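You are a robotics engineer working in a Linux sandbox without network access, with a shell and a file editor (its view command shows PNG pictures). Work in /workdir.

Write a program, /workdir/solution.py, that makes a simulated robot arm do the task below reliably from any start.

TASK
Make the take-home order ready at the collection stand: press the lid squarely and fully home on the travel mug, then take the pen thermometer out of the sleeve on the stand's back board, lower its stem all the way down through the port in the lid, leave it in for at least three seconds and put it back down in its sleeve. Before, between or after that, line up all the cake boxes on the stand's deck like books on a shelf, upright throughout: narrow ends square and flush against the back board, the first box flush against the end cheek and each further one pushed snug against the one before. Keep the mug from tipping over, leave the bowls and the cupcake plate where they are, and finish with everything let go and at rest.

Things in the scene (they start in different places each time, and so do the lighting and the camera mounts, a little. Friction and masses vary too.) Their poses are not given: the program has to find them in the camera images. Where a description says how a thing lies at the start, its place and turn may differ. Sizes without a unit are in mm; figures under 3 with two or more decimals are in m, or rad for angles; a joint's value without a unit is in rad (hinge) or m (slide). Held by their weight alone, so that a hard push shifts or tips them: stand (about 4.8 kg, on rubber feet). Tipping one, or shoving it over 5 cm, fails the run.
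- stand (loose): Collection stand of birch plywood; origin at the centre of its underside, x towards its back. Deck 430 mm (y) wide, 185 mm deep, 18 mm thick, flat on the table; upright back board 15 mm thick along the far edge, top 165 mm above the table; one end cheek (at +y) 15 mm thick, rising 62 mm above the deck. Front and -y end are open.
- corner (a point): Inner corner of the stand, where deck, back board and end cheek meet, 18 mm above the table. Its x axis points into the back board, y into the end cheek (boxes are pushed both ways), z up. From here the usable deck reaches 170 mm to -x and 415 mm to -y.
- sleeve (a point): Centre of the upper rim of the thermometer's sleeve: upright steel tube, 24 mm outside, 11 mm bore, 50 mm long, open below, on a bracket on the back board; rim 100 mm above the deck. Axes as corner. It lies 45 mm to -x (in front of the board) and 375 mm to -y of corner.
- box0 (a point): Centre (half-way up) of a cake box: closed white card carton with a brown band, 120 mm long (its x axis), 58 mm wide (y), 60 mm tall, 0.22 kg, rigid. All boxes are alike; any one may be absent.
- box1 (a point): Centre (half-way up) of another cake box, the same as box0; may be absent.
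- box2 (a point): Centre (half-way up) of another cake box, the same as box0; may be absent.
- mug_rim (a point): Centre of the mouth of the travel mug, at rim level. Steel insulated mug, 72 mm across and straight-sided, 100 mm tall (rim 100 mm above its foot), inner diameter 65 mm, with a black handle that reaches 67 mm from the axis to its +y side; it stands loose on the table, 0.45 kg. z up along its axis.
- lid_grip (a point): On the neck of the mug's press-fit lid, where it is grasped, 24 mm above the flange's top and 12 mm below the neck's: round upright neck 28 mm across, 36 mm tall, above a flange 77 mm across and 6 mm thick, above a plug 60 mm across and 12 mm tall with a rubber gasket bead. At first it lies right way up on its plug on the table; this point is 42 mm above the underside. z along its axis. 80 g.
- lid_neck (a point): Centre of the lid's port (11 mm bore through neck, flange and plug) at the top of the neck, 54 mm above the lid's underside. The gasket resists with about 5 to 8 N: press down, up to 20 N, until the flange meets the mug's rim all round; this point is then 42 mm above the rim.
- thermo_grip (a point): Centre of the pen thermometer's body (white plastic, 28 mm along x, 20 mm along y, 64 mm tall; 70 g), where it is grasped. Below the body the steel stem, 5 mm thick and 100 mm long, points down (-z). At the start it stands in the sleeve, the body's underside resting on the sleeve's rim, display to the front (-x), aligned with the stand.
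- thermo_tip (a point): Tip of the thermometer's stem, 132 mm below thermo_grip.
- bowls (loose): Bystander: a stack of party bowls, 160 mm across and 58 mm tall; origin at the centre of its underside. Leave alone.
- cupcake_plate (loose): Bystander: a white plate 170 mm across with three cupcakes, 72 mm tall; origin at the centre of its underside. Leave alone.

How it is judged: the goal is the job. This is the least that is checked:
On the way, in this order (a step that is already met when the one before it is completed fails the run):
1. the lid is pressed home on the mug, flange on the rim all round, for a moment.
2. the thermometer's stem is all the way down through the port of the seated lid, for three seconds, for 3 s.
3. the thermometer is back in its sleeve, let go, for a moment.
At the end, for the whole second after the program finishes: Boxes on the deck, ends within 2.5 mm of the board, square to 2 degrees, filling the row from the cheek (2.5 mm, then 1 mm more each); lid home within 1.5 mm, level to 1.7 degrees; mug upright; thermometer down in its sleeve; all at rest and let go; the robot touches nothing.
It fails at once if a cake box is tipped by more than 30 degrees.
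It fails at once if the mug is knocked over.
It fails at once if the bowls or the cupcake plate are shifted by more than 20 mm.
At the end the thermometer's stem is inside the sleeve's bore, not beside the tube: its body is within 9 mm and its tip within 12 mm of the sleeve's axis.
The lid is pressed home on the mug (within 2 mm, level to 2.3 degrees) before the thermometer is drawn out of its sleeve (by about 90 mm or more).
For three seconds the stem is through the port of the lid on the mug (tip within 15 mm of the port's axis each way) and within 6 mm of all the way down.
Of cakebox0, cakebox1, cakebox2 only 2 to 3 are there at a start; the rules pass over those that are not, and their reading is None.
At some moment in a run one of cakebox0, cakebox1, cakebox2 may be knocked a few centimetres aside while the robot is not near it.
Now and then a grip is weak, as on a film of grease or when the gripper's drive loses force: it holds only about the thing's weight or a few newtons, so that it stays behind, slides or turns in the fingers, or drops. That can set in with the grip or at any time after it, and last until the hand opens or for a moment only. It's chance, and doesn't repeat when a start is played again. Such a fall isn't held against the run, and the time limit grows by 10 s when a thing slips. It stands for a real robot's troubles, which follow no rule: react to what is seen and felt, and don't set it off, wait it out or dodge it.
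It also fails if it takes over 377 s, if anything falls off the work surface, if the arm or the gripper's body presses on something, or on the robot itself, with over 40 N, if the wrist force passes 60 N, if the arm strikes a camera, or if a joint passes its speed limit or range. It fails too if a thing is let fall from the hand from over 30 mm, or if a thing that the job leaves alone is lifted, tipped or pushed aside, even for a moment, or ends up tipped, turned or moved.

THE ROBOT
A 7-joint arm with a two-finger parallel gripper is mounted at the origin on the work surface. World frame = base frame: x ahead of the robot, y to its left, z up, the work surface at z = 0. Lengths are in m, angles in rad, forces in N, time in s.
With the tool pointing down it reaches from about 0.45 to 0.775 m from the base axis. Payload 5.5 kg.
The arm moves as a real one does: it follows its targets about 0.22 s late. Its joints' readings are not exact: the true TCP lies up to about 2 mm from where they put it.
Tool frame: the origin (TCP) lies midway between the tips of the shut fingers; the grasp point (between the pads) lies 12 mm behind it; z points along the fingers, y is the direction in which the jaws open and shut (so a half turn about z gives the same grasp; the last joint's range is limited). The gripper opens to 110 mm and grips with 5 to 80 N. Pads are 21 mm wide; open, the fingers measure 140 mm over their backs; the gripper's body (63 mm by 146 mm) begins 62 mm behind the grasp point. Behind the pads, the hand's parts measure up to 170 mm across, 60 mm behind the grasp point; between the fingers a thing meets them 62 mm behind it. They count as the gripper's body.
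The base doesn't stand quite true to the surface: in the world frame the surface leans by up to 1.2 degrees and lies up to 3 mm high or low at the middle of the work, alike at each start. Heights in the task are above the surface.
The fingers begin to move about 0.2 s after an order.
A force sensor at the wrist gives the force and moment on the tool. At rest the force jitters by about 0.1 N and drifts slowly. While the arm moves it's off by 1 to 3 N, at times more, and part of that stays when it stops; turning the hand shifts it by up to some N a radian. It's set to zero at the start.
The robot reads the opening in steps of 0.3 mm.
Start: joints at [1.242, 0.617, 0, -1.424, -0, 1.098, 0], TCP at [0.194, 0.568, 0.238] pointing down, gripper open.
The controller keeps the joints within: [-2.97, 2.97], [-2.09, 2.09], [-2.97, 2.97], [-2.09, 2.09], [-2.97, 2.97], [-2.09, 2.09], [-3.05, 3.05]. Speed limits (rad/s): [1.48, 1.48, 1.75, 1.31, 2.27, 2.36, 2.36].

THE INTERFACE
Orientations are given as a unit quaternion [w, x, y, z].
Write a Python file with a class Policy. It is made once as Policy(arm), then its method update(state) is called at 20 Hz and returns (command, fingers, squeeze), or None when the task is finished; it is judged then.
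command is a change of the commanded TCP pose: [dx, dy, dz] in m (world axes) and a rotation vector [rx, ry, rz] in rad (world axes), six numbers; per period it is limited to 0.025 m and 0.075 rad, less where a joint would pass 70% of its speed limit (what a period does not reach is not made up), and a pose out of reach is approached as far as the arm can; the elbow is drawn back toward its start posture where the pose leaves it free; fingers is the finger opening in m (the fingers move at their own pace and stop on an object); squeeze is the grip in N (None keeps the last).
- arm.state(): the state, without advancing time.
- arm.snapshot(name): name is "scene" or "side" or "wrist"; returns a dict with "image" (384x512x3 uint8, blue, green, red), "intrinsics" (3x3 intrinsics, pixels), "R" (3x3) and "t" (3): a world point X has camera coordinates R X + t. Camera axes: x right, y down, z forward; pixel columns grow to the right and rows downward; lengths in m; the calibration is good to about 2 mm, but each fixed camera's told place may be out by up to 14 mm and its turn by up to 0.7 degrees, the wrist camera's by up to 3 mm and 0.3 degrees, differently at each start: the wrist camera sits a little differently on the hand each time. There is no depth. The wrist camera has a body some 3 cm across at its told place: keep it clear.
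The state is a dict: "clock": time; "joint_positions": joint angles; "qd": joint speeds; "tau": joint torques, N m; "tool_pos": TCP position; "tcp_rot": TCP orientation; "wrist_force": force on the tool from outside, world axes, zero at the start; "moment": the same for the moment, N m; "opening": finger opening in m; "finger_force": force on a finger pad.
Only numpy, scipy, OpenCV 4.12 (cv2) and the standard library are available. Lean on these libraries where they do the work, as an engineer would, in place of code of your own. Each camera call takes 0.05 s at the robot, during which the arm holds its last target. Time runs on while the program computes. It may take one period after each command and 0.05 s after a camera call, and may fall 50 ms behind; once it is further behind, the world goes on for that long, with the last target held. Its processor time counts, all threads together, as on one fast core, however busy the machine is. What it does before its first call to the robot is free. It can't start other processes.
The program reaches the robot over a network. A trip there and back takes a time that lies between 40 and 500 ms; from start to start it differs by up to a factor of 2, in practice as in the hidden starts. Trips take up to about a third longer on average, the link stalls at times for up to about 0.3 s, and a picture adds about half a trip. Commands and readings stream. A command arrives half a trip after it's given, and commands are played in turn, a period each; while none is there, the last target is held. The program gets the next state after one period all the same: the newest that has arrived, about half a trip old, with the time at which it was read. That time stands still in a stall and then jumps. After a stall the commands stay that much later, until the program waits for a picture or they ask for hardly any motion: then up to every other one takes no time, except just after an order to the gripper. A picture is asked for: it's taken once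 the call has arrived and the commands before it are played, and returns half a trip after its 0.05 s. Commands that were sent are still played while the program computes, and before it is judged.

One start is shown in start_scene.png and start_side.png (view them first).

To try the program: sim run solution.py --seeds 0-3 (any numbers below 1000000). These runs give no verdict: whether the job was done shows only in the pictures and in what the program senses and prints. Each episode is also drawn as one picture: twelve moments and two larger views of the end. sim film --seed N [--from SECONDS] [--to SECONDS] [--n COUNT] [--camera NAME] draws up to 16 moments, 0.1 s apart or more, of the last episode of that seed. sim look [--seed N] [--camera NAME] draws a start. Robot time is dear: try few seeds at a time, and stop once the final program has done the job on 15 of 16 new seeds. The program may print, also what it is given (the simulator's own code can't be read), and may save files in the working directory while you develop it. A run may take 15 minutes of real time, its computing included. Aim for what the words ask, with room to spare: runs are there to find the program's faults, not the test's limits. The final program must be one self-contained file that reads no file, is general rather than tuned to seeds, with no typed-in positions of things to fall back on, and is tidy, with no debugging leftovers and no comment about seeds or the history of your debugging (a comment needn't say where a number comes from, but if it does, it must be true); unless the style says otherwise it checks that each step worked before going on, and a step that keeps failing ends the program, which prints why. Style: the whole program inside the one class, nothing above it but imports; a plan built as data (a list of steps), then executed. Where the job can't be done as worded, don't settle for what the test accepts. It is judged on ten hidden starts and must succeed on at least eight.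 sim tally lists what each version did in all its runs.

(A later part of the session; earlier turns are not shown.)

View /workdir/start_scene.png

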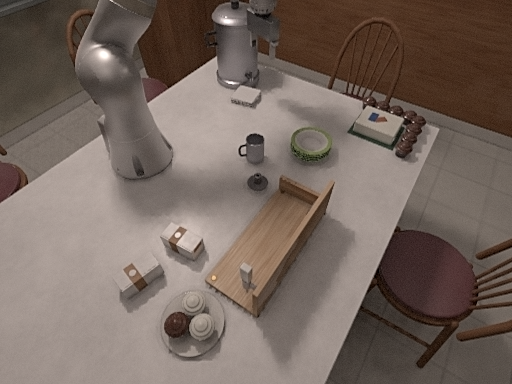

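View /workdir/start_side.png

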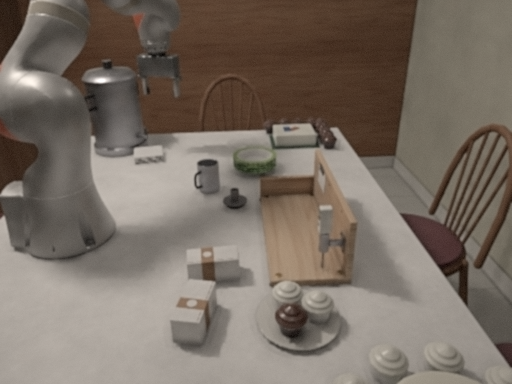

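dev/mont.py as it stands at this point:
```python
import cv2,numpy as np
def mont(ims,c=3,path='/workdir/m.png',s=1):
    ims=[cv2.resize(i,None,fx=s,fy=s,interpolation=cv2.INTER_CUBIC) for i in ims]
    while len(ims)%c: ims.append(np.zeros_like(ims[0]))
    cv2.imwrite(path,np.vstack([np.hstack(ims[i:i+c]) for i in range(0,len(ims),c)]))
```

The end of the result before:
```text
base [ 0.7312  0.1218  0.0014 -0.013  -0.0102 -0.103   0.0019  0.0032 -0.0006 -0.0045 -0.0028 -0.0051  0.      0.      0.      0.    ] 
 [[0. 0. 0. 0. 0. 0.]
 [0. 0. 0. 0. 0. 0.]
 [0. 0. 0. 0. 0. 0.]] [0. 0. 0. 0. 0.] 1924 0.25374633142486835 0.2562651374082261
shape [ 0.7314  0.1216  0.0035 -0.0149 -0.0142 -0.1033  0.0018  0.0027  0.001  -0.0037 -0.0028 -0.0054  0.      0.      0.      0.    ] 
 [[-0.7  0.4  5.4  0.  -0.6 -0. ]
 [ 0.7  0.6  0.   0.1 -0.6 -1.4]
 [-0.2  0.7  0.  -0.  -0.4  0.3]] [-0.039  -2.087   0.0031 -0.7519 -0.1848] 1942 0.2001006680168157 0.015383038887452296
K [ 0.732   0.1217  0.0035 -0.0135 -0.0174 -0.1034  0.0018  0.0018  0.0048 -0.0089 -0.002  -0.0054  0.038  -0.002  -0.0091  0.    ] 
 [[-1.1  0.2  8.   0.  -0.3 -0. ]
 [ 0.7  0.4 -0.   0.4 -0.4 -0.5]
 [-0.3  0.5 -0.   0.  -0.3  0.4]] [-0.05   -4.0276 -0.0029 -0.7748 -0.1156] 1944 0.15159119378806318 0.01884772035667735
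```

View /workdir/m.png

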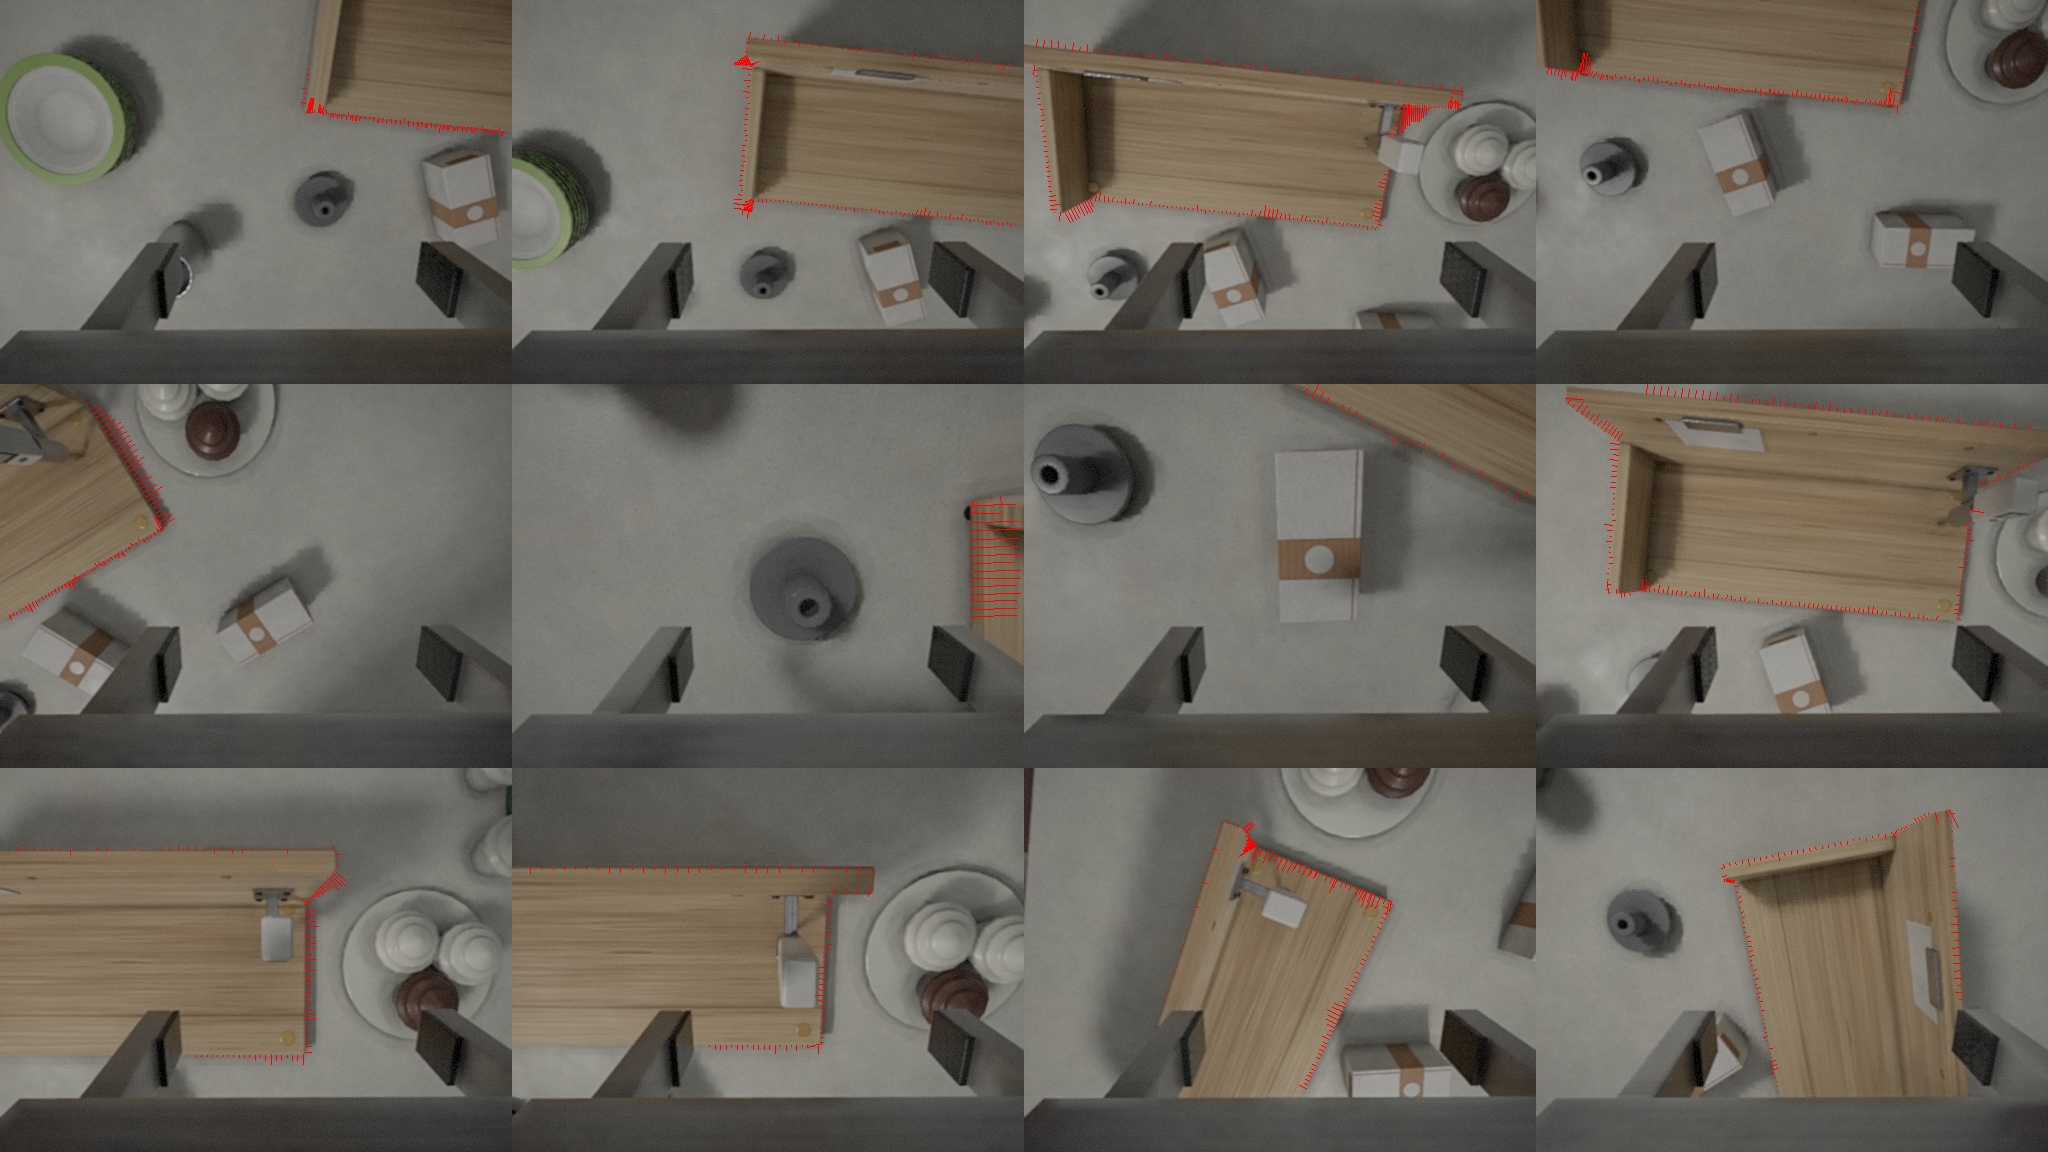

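```bash
cd /workdir/dev; cat > head.py <<'E'
"""Lid on the mug, thermometer through it and back, cake boxes in a row on the stand."""
import itertools
from types import SimpleNamespace

import cv2
import numpy as np
from scipy.ndimage import gaussian_filter1d
from scipy.optimize import least_squares, minimize
from scipy.spatial.transform import Rotation


class Policy:
    """Poses are 4x4 matrices in the table frame (z = 0 on the surface); a block is (low, high)."""

    # The stand's frame lies on the table below its inner corner.
    DECK = 0.018
    STAND = (((-0.170, -0.415, 0.0), (0.015, 0.015, 0.018)),
             ((0.0, -0.415, 0.018), (0.015, 0.015, 0.165)),
             ((-0.170, 0.0, 0.018), (0.0, 0.015, 0.080)))
    SLEEVE = (-0.045, -0.375, 0.118)
    # A box's frame is the centre of its underside; the band lies towards +x.
    BOX = ((-0.060, -0.029, 0.0), (0.060, 0.029, 0.060))
    BAND, BAND_WIDTH, SEAL = 0.018, 0.028, 0.010
    # The thermometer's frame is the centre of its body's underside.
    PEN = ((-0.014, -0.010, 0.0), (0.014, 0.010, 0.064))
    STEM = 0.100
    # The lid's frame is the centre of its underside.
    RIM, PLUG, FLANGE, NECK = 0.100, 0.012, 0.018, 0.054

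E
cat > vis.py <<'E'
    # ------------------------------------------------------------------ geometry

    @staticmethod
    def pose(x=0.0, y=0.0, z=0.0, yaw=0.0, pitch=0.0, roll=0.0):
        matrix = np.eye(4)
        matrix[:3, :3] = Rotation.from_euler("ZYX", [yaw, pitch, roll]).as_matrix()
        matrix[:3, 3] = x, y, z
        return matrix

    @staticmethod
    def apply(pose, points):
        return np.asarray(points) @ pose[:3, :3].T + pose[:3, 3]

    @staticmethod
    def heading(pose):
        return np.arctan2(-pose[0, 1], pose[1, 1])

    @staticmethod
    def wrap(angle, period=2 * np.pi):
        return (angle + period / 2) % period - period / 2

    @staticmethod
    def corners(block):
        return np.array(list(itertools.product(*zip(*block))))

    @staticmethod
    def hand_blocks(opening):
        """Both fingers and the gripper's body, in the tool frame."""
        half = opening / 2
        return (((-0.0105, half, -0.072), (0.0105, half + 0.015, 0.0)),
                ((-0.0105, -half - 0.015, -0.072), (0.0105, -half, 0.0)),
                ((-0.0315, -0.085, -0.150), (0.0315, 0.085, -0.072)))

    # An edge model is an array of samples (point, tangent, direction to the inside).

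    @staticmethod
    def line(start, end, inside, step=0.003):
        start, span = np.array(start), np.subtract(end, start)
        length = np.linalg.norm(span)
        count = max(int(length / step), 2)
        points = start + np.outer((np.arange(count) + 0.5) / count, span)
        inward = np.array(inside) - points
        inward /= np.linalg.norm(inward, axis=1, keepdims=True)
        return np.stack([points, np.tile(span / length, (count, 1)), inward], axis=1)

    @staticmethod
    def ring(radius, z, x=0.0, count=48):
        angle = np.linspace(0, 2 * np.pi, count, endpoint=False)
        out = np.c_[np.cos(angle), np.sin(angle), np.zeros(count)]
        return np.stack([out * radius + (x, 0, z), np.cross((0, 0, 1), out), -out], axis=1)

    def block_edges(self, block, step=0.003):
        corner = self.corners(block)
        return np.vstack([self.line(corner[i], corner[j], corner.mean(0), step)
                          for i, j in itertools.combinations(range(8), 2) if i ^ j in (1, 2, 4)])

    # ------------------------------------------------------------------ cameras

    def view(self, name):
        """A picture as brightness and as warmth (red over blue, zero on the table)."""
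        shot = self.arm.snapshot(name)
        image = shot["image"].astype(np.float32)
        soft = cv2.blur(image, (7, 7))[::4, ::4] + 1
        balance = float(np.percentile(soft[..., 2] / soft[..., 0], 20))
        told = np.eye(4)
        told[:3, :3], told[:3, 3] = shot["R"], shot["t"]
        view = SimpleNamespace(name=name, told=told, lens=np.array(shot["intrinsics"]),
                               grey=image.mean(2), warm=image[..., 2] - balance * image[..., 0],
                               free=np.ones(image.shape[:2], np.float32))
        if name == "wrist":
            if self.mount is None:
                self.mount = told @ self.tool_in_base()
            view.tool = np.linalg.inv(told) @ self.mount
            view.opening = self.state["opening"]
            hand = self.mask(view, np.linalg.inv(self.table) @ view.tool,
                             self.hand_blocks(view.opening))
            view.free -= cv2.dilate(hand, np.ones((9, 9)))
        return view

    def camera(self, view):
        """Projection from the table frame, with the camera's corrections applied."""
        *shift, zoom = self.trim[view.name]
        lens = view.lens @ np.diag([1 + zoom, 1 + zoom, 1])
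        return lens @ (self.pose(*shift) @ view.told @ self.table)[:3]

    def project(self, view, pose, points):
        image = self.apply(self.camera(view) @ pose, points)
        return image[..., :2] / np.maximum(image[..., 2:], 0.005)

    def mask(self, view, pose, blocks):
        mask = np.zeros_like(view.grey)
        for block in blocks:
            pixels = np.round(self.project(view, pose, self.corners(block)) * 16)
            cv2.fillConvexPoly(mask, cv2.convexHull(pixels.astype(np.int32)), 1, shift=4)
        return mask

    @staticmethod
    def sample(image, pixels):
        return cv2.remap(image, pixels.astype(np.float32), None, cv2.INTER_LINEAR)

    def trace(self, view, pose, edges):
        """Pixels, tangents and inward normals of an edge model."""
        pixel = self.project(view, pose, edges[:, 0])
        along, inward = (self.project(view, pose, edges[:, 0] + 1e-4 * edges[:, i]) - pixel
                         for i in (1, 2))
        along /= np.linalg.norm(along, axis=1, keepdims=True) + 1e-12
        normal = along[:, ::-1] * (1, -1)
        return pixel, along, normal * np.sign(np.sum(normal * inward, axis=1, keepdims=True))

    def outline(self, view, pose, blocks, step=0.003):
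        """The edges of the blocks that form their silhouette in this view."""
        edges = np.vstack([self.block_edges(block, step) for block in blocks])
        pixel, _, normal = self.trace(view, pose, edges)
        across = pixel[:, None] + normal[:, None] * np.array([[-1.5], [1.5]])
        return edges[np.diff(self.sample(self.mask(view, pose, blocks), across))[:, 0] > 0.8]

    def match(self, view, pose, edges, image, sign, reach, free):
        """Strongest step across each edge: inside higher (sign 1), lower (-1) or either (0)."""
        pixel, along, normal = self.trace(view, pose, edges)
        offsets = np.arange(-reach - 2, reach + 2.01, 0.25)
        scan = pixel[:, None] + normal[:, None] * offsets[:, None]
        seen = self.sample(free, scan).min(1) > 0.99
        profile = sum(self.sample(image, scan + k * along[:, None]) for k in (-1.5, 0, 1.5)) / 3
        slope = 4 * gaussian_filter1d(profile, 4, axis=1, order=1)
        slope = slope * sign if sign else np.abs(slope)
        shift = offsets[slope.argmax(1)]
        good = seen & (slope.max(1) > 2.5) & (np.abs(shift) < reach)
        return edges[good, 0], (pixel + normal * shift[:, None])[good], normal[good], seen.sum()

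    def fit(self, tracks, start, spread, reaches, prepare=None):
        """Fit parameters so that edge models lie on the pictures' edges.

        A track is (view, parameters -> pose, (view, pose) -> [(edges, image, sign, free)]).
        Returns the parameters and, per track, the share of visible edge that agrees with them.
        """
        start = np.array(start, float)
        values = start

        def misses(values):
            if prepare:
                prepare(values)
            return [np.sum((self.project(view, place(values), points) - pixels) * normals, axis=1)
                    for (view, place, _), (points, pixels, normals, _) in zip(tracks, matches)]

        for reach in reaches:
            matches = []
            for view, place, model in tracks:
                pose = place(values)
                parts = [self.match(view, pose, edges, image, sign, reach, free)
                         for edges, image, sign, free in model(view, pose) if len(edges)]
                parts.append((np.empty((0, 3)), np.empty((0, 2)), np.empty((0, 2)), 0))
                *arrays, seen = zip(*parts)
                matches.append((*map(np.vstack, arrays), sum(seen)))
            values = least_squares(
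                lambda v: np.concatenate([np.arcsinh(miss / (reach / 5)) for miss in misses(v)]
                                         + [(v - start) / spread]),
                values, loss="cauchy", x_scale=spread, max_nfev=10, ftol=1e-4).x
            errors = misses(values)
        return values, [np.sum(np.abs(error) < 1.2) / max(match[3], 20)
                        for error, match in zip(errors, matches)]

    # ------------------------------------------------------------------ what things look like

    def stand_model(self, view, pose):
        edges = self.outline(view, pose, self.STAND, 0.008)
        return [(edges[edges[:, 0, 2] > self.DECK - 0.001], view.warm, 1, view.free)]

    def finger_model(self, view, pose):
        lines = []
        for side in (1, -1):
            pad, back = side * view.opening / 2, side * (view.opening / 2 + 0.0143)
            inside = (0, (pad + back) / 2, -0.015)
            tour = [(-0.0105, back, -0.020), (-0.0105, back, 0), (-0.0105, pad, 0),
                    (0.0105, pad, 0), (0.0105, pad, -0.024)]
            lines += [self.line(a, b, inside, 0.002)[1:-1] for a, b in zip(tour, tour[1:])]
        return [(np.vstack(lines), view.grey, 0, np.ones_like(view.free))]

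    def mug_model(self, view, pose):
        return [(self.ring(0.0325, self.RIM), view.grey, -1, view.free)]

    def lid_model(self, view, pose):
        return [(self.ring(0.0055, self.NECK, count=24), view.grey, -1, view.free),
                (self.ring(0.0385, self.FLANGE), view.grey, 0, view.free)]

    def box_model(self, view, pose):
        _, side, top = self.BOX[1]
        near, far = self.BAND - self.BAND_WIDTH / 2, self.BAND + self.BAND_WIDTH / 2
        band = [self.line((x, -side, top), (x, side, top), (self.BAND, 0, top))
                for x in (near, far)]
        return [(np.vstack(band), view.warm, 1, view.free),
                (self.ring(self.SEAL, top, self.BAND, 24), view.warm, -1, view.free)]

    # ------------------------------------------------------------------ searching

    def plan_view(self, view, image, z, cell):
        """The picture redrawn on the level z; cell (row, column) lies at x, y = AREA + cell size."""
        (x0, x1), (y0, y1) = self.AREA
        level = np.array([[0, cell, x0], [cell, 0, y0], [0, 0, z], [0, 0, 1]])
        size = round((y1 - y0) / cell), round((x1 - x0) / cell)
        return cv2.warpPerspective(image, self.camera(view) @ level, size,
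                                   flags=cv2.INTER_LINEAR | cv2.WARP_INVERSE_MAP)

    def peaks(self, score, cell, count):
        """The best separate maxima of a plan view as (score, x, y, cell index)."""
        score, found = score.copy(), []
        for _ in range(count):
            _, best, _, (column, row) = cv2.minMaxLoc(score)
            found.append((best, self.AREA[0][0] + row * cell, self.AREA[1][0] + column * cell,
                          (row, column)))
            cv2.circle(score, (column, row), round(0.045 / cell), -9, -1)
        return found

    AREA = ((0.10, 0.85), (-0.70, 0.65))

    def spot_stand(self, view):
        """The stand's pose from the overlap of its silhouette with the largest patch of wood."""
        cell = 0.004
        wood = (cv2.blur(view.warm, (3, 3)) > 0.16 * cv2.blur(view.grey, (3, 3))).astype(np.float32)
        plan = (self.plan_view(view, wood, self.DECK, cell) > 0.5).astype(np.uint8)
        plan = cv2.morphologyEx(plan, cv2.MORPH_OPEN, np.ones((15, 15)))
        contours, _ = cv2.findContours(plan, cv2.RETR_EXTERNAL, cv2.CHAIN_APPROX_NONE)
        if not contours:
            raise RuntimeError("no stand in sight")
        row, column = max(contours, key=cv2.contourArea)[:, 0].mean(0)[::-1]
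        centre = self.AREA[0][0] + row * cell, self.AREA[1][0] + column * cell

        def place(v):
            return self.pose(v[0], v[1], 0, v[2]) @ self.pose(0.078, 0.2)

        def cost(v):
            return -np.sum(self.mask(view, place(v), self.STAND) * (wood - 0.5))

        start = min(([*centre, yaw] for yaw in np.arange(-np.pi, np.pi, 0.2)), key=cost)
        simplex = np.vstack([start, start + np.diag([0.03, 0.03, 0.1])])
        return place(minimize(cost, start, method="Nelder-Mead",
                              options=dict(initial_simplex=simplex, xatol=0.001, fatol=5)).x)

    def spot_discs(self, views, radius, z):
        """Places where all views show a dark, colourless disc on the level z, best first."""
        cell = 0.003
        distance = np.hypot(*np.mgrid[-20:21, -20:21]) * cell
        disc, around = distance < radius - 0.004, np.abs(distance - radius - 0.009) < 0.006
        scores = []
        for view in views:
            light, tint = (self.plan_view(view, image, z, cell) for image in
                           (np.log(view.grey + 10), np.abs(view.warm) / (view.grey + 10)))
            contrast = cv2.filter2D(light, -1, around / around.sum() - disc / disc.sum())
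            seen = cv2.erode(self.plan_view(view, view.free, z, cell), np.ones((35, 35)))
            scores.append((contrast - 2 * cv2.filter2D(tint, -1, disc / disc.sum())) * seen)
        return self.peaks(np.min(scores, axis=0), cell, 4)

    def spot_boxes(self, view, z):
        """Poses of the boxes standing on the level z, by correlation with the lid's pattern."""
        cell = 0.003
        top = z + self.BOX[1][2]
        tint = self.plan_view(view, view.warm / (view.grey + 10), top, cell)
        grid = np.mgrid[-23:24, -23:24] * cell
        yaws, scores = np.arange(0, 2 * np.pi, np.pi / 16), []
        for yaw in yaws:
            x, y = np.tensordot(self.pose(yaw=-yaw)[:2, :2], grid, 1)
            face = (np.abs(x) < 0.056) & (np.abs(y) < 0.027)
            band = (np.abs(x - self.BAND) < self.BAND_WIDTH / 2) & (np.hypot(x - self.BAND, y) > self.SEAL)
            pattern = face * (band - band[face].mean())
            total, power = (cv2.filter2D(image, -1, face * 1.0) for image in (tint, tint ** 2))
            spread = np.maximum(power - total ** 2 / face.sum(), 0) + face.sum() * 0.04 ** 2
            scores.append(cv2.filter2D(tint, -1, pattern / np.linalg.norm(pattern)) / np.sqrt(spread))
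        scores = np.array(scores)
        return [(score, x, y, yaws[scores[:, row, column].argmax()])
                for score, x, y, (row, column) in self.peaks(scores.max(0), cell, 5)]
E
cat > t1.py <<'E'
import pickle,time
from mont import *
exec(open('head.py').read()+open('vis.py').read())
np.set_printoptions(precision=3,suppress=True,linewidth=200)
class A:
    def snapshot(s,n): return [a for a in s.sh if a['name']==n][0]
ims=[]
for i in range(16):
    p=Policy();p.arm=A();p.arm.sh=pickle.load(open(f'data/s{i}.pkl','rb'));p.table=np.eye(4);p.trim={n:np.zeros(7) for n in('scene','side','wrist')}
    t=time.time();V=[p.view('scene'),p.view('side')]
    S=p.spot_stand(V[0]);t1=time.time()
    im=p.arm.sh[0]['image'].copy()
    for u in p.project(V[0],S,p.outline(V[0],S,p.STAND)[:,0]): cv2.circle(im,tuple(u.round().astype(int).tolist()),0,(0,0,255))
    m=p.spot_discs(V,.0325,.1);l=p.spot_discs(V,.0385,.018);t2=time.time();b=p.spot_boxes(V[0],0);t3=time.time()
    print(i,S[:2,3],round(p.heading(S),2),np.diff([t,t1,t2,t3]),'\n  mug',np.array([x[:3] for x in m]).ravel(),'\n  lid',np.array([x[:3] for x in l]).ravel(),'\n  box',np.array([x[0] for x in b]))
    for L,z,c in((m[:1],.1,(255,0,0)),(l[:2],.018,(0,255,0)),([x for x in b if x[0]>.5],.06,(0,255,255))):
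        for x in L: cv2.circle(im,tuple(p.project(V[0],np.eye(4),[x[1],x[2],z]).round().astype(int).tolist()),4,c,-1)
    ims.append(im)
mont(ims,4)
E
OMP_NUM_THREADS=1 python3 t1.py
```

View /workdir/m.png

```text
0 [0.726 0.123] -0.11 [0.036 0.058 0.642] 
  mug [ 0.417  0.358  0.341  0.164  0.643  0.362  0.154  0.1    0.518  0.102  0.1   -0.085] 
  lid [ 0.203  0.559 -0.4    0.199  0.436  0.116  0.181  0.1   -0.022  0.138  0.376  0.293] 
  box [0.846 0.806 0.679 0.66  0.631]
1 [0.699 0.211] -0.0 [0.032 0.059 0.626] 
  mug [0.383 0.436 0.344 0.162 0.127 0.503 0.123 0.682 0.503 0.092 0.13  0.431] 
  lid [ 0.372  0.439  0.095  0.175  0.397 -0.424  0.158  0.442  0.353  0.154  0.1   -0.094] 
  box [0.867 0.855 0.713 0.666 0.65 ]
2 [0.707 0.18 ] -0.03 [0.027 0.056 0.613] 
  mug [0.78  0.397 0.239 0.244 0.1   0.524 0.108 0.409 0.155 0.094 0.409 0.077] 
  lid [ 0.411  0.469 -0.004  0.284  0.46   0.041  0.271  0.775  0.593  0.245  0.163  0.482] 
  box [0.889 0.843 0.706 0.702 0.675]
3 [0.701 0.169] -0.05 [0.026 0.054 0.595] 
  mug [0.357 0.391 0.326 0.168 0.403 0.233 0.131 0.124 0.446 0.114 0.685 0.494] 
  lid [ 0.318  0.463  0.017  0.216  0.454  0.062  0.178  0.844  0.527  0.162  0.4   -0.31 ] 
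  box [0.868 0.841 0.714 0.708 0.693]
4 [0.706 0.162] -0.1 [0.027 0.057 0.617] 
  mug [0.508 0.325 0.272 0.151 0.349 0.233 0.118 0.364 0.188 0.085 0.1   0.467] 
  lid [ 0.264  0.43   0.164  0.237  0.331  0.278  0.19   0.1    0.647  0.187  0.658 -0.403] 
  box [0.837 0.834 0.671 0.639 0.619]
5 [0.69  0.098] 0.0 [0.028 0.055 0.601] 
  mug [ 0.813  0.391  0.296  0.335  0.1    0.455  0.234  0.1    0.545  0.079  0.124 -0.097] 
  lid [0.445 0.448 0.044 0.235 0.778 0.587 0.229 0.43  0.086 0.227 0.403 0.257] 
  box [0.863 0.823 0.679 0.666 0.643]
6 [0.696 0.223] -0.02 [0.029 0.052 0.593] 
  mug [0.511 0.355 0.404 0.077 0.442 0.023 0.055 0.271 0.44  0.051 0.1   0.482] 
  lid [ 0.389  0.421  0.104  0.224  0.4   -0.367  0.217  0.1    0.647  0.161  0.73   0.593] 
  box [0.839 0.831 0.804 0.716 0.673]
7 [0.653 0.275] 0.05 [0.03  0.053 0.576] 
  mug [ 0.412  0.292  0.353  0.313  0.1    0.476  0.144  0.298  0.248  0.06   0.532 -0.343] 
  lid [ 0.417  0.418  0.056  0.164  0.52  -0.298  0.144  0.247  0.329  0.133  0.241  0.449] 
  box [0.865 0.824 0.617 0.613 0.584]
8 [0.707 0.194] 0.09 [0.03  0.055 0.61 ] 
  mug [ 0.18   0.43   0.215  0.1    0.655  0.326  0.083  0.145  0.425  0.081  0.163 -0.127] 
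  lid [ 0.214  0.604 -0.388  0.193  0.448  0.026  0.133  0.1   -0.091  0.133  0.505 -0.247] 
  box [0.826 0.819 0.721 0.664 0.625]
9 [0.687 0.137] 0.06 [0.029 0.055 0.601] 
  mug [0.523 0.454 0.278 0.231 0.1   0.452 0.158 0.541 0.167 0.149 0.466 0.05 ] 
  lid [ 0.258  0.445  0.062  0.223  0.1   -0.034  0.197  0.157  0.488  0.144  0.682  0.584] 
  box [0.866 0.841 0.832 0.646 0.642]
10 [0.709 0.122] -0.02 [0.03  0.052 0.591] 
  mug [0.384 0.385 0.257 0.141 0.1   0.596 0.105 0.115 0.473 0.089 0.223 0.41 ] 
  lid [ 0.184  0.658  0.608  0.176  0.403  0.23   0.164  0.727  0.608  0.163  0.559 -0.415] 
  box [0.811 0.765 0.649 0.62  0.565]
11 [0.673 0.162] 0.11 [0.028 0.053 0.594] 
  mug [0.418 0.337 0.395 0.09  0.1   0.443 0.057 0.349 0.344 0.055 0.466 0.026] 
  lid [ 0.286  0.457  0.104  0.227  0.364 -0.361  0.148  0.646  0.587  0.137  0.1   -0.043] 
  box [0.841 0.825 0.652 0.635 0.628]
12 [0.692 0.227] 0.08 [0.03  0.053 0.598] 
  mug [0.119 0.118 0.431 0.114 0.448 0.32  0.063 0.1   0.494 0.061 0.448 0.107] 
  lid [0.218 0.409 0.131 0.209 0.673 0.566 0.117 0.409 0.311 0.1   0.406 0.401] 
  box [0.853 0.836 0.678 0.674 0.673]
13 [0.703 0.142] -0.06 [0.029 0.052 0.607] 
  mug [ 0.703  0.349  0.353  0.115  0.1    0.44   0.104  0.1    0.572  0.102  0.1   -0.154] 
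  lid [0.353 0.415 0.128 0.27  0.352 0.284 0.264 0.763 0.578 0.224 0.694 0.572] 
  box [0.849 0.826 0.766 0.677 0.67 ]
14 [0.677 0.177] -0.02 [0.029 0.055 0.606] 
  mug [0.125 0.664 0.512 0.076 0.373 0.29  0.068 0.1   0.458 0.066 0.313 0.371] 
  lid [ 0.27   0.433  0.11   0.129  0.625  0.614  0.092  0.283  0.521  0.085  0.595 -0.37 ] 
  box [0.839 0.839 0.807 0.656 0.64 ]
15 [0.731 0.182] -0.12 [0.031 0.056 0.611] 
  mug [ 0.439  0.313  0.335  0.102  0.13   0.449  0.055  0.1   -0.154  0.031  0.127 -0.085] 
  lid [ 0.42   0.448  0.02   0.109  0.769  0.566  0.108  0.1   -0.058  0.095  0.712  0.563] 
  box [0.876 0.842 0.734 0.73  0.711]
```

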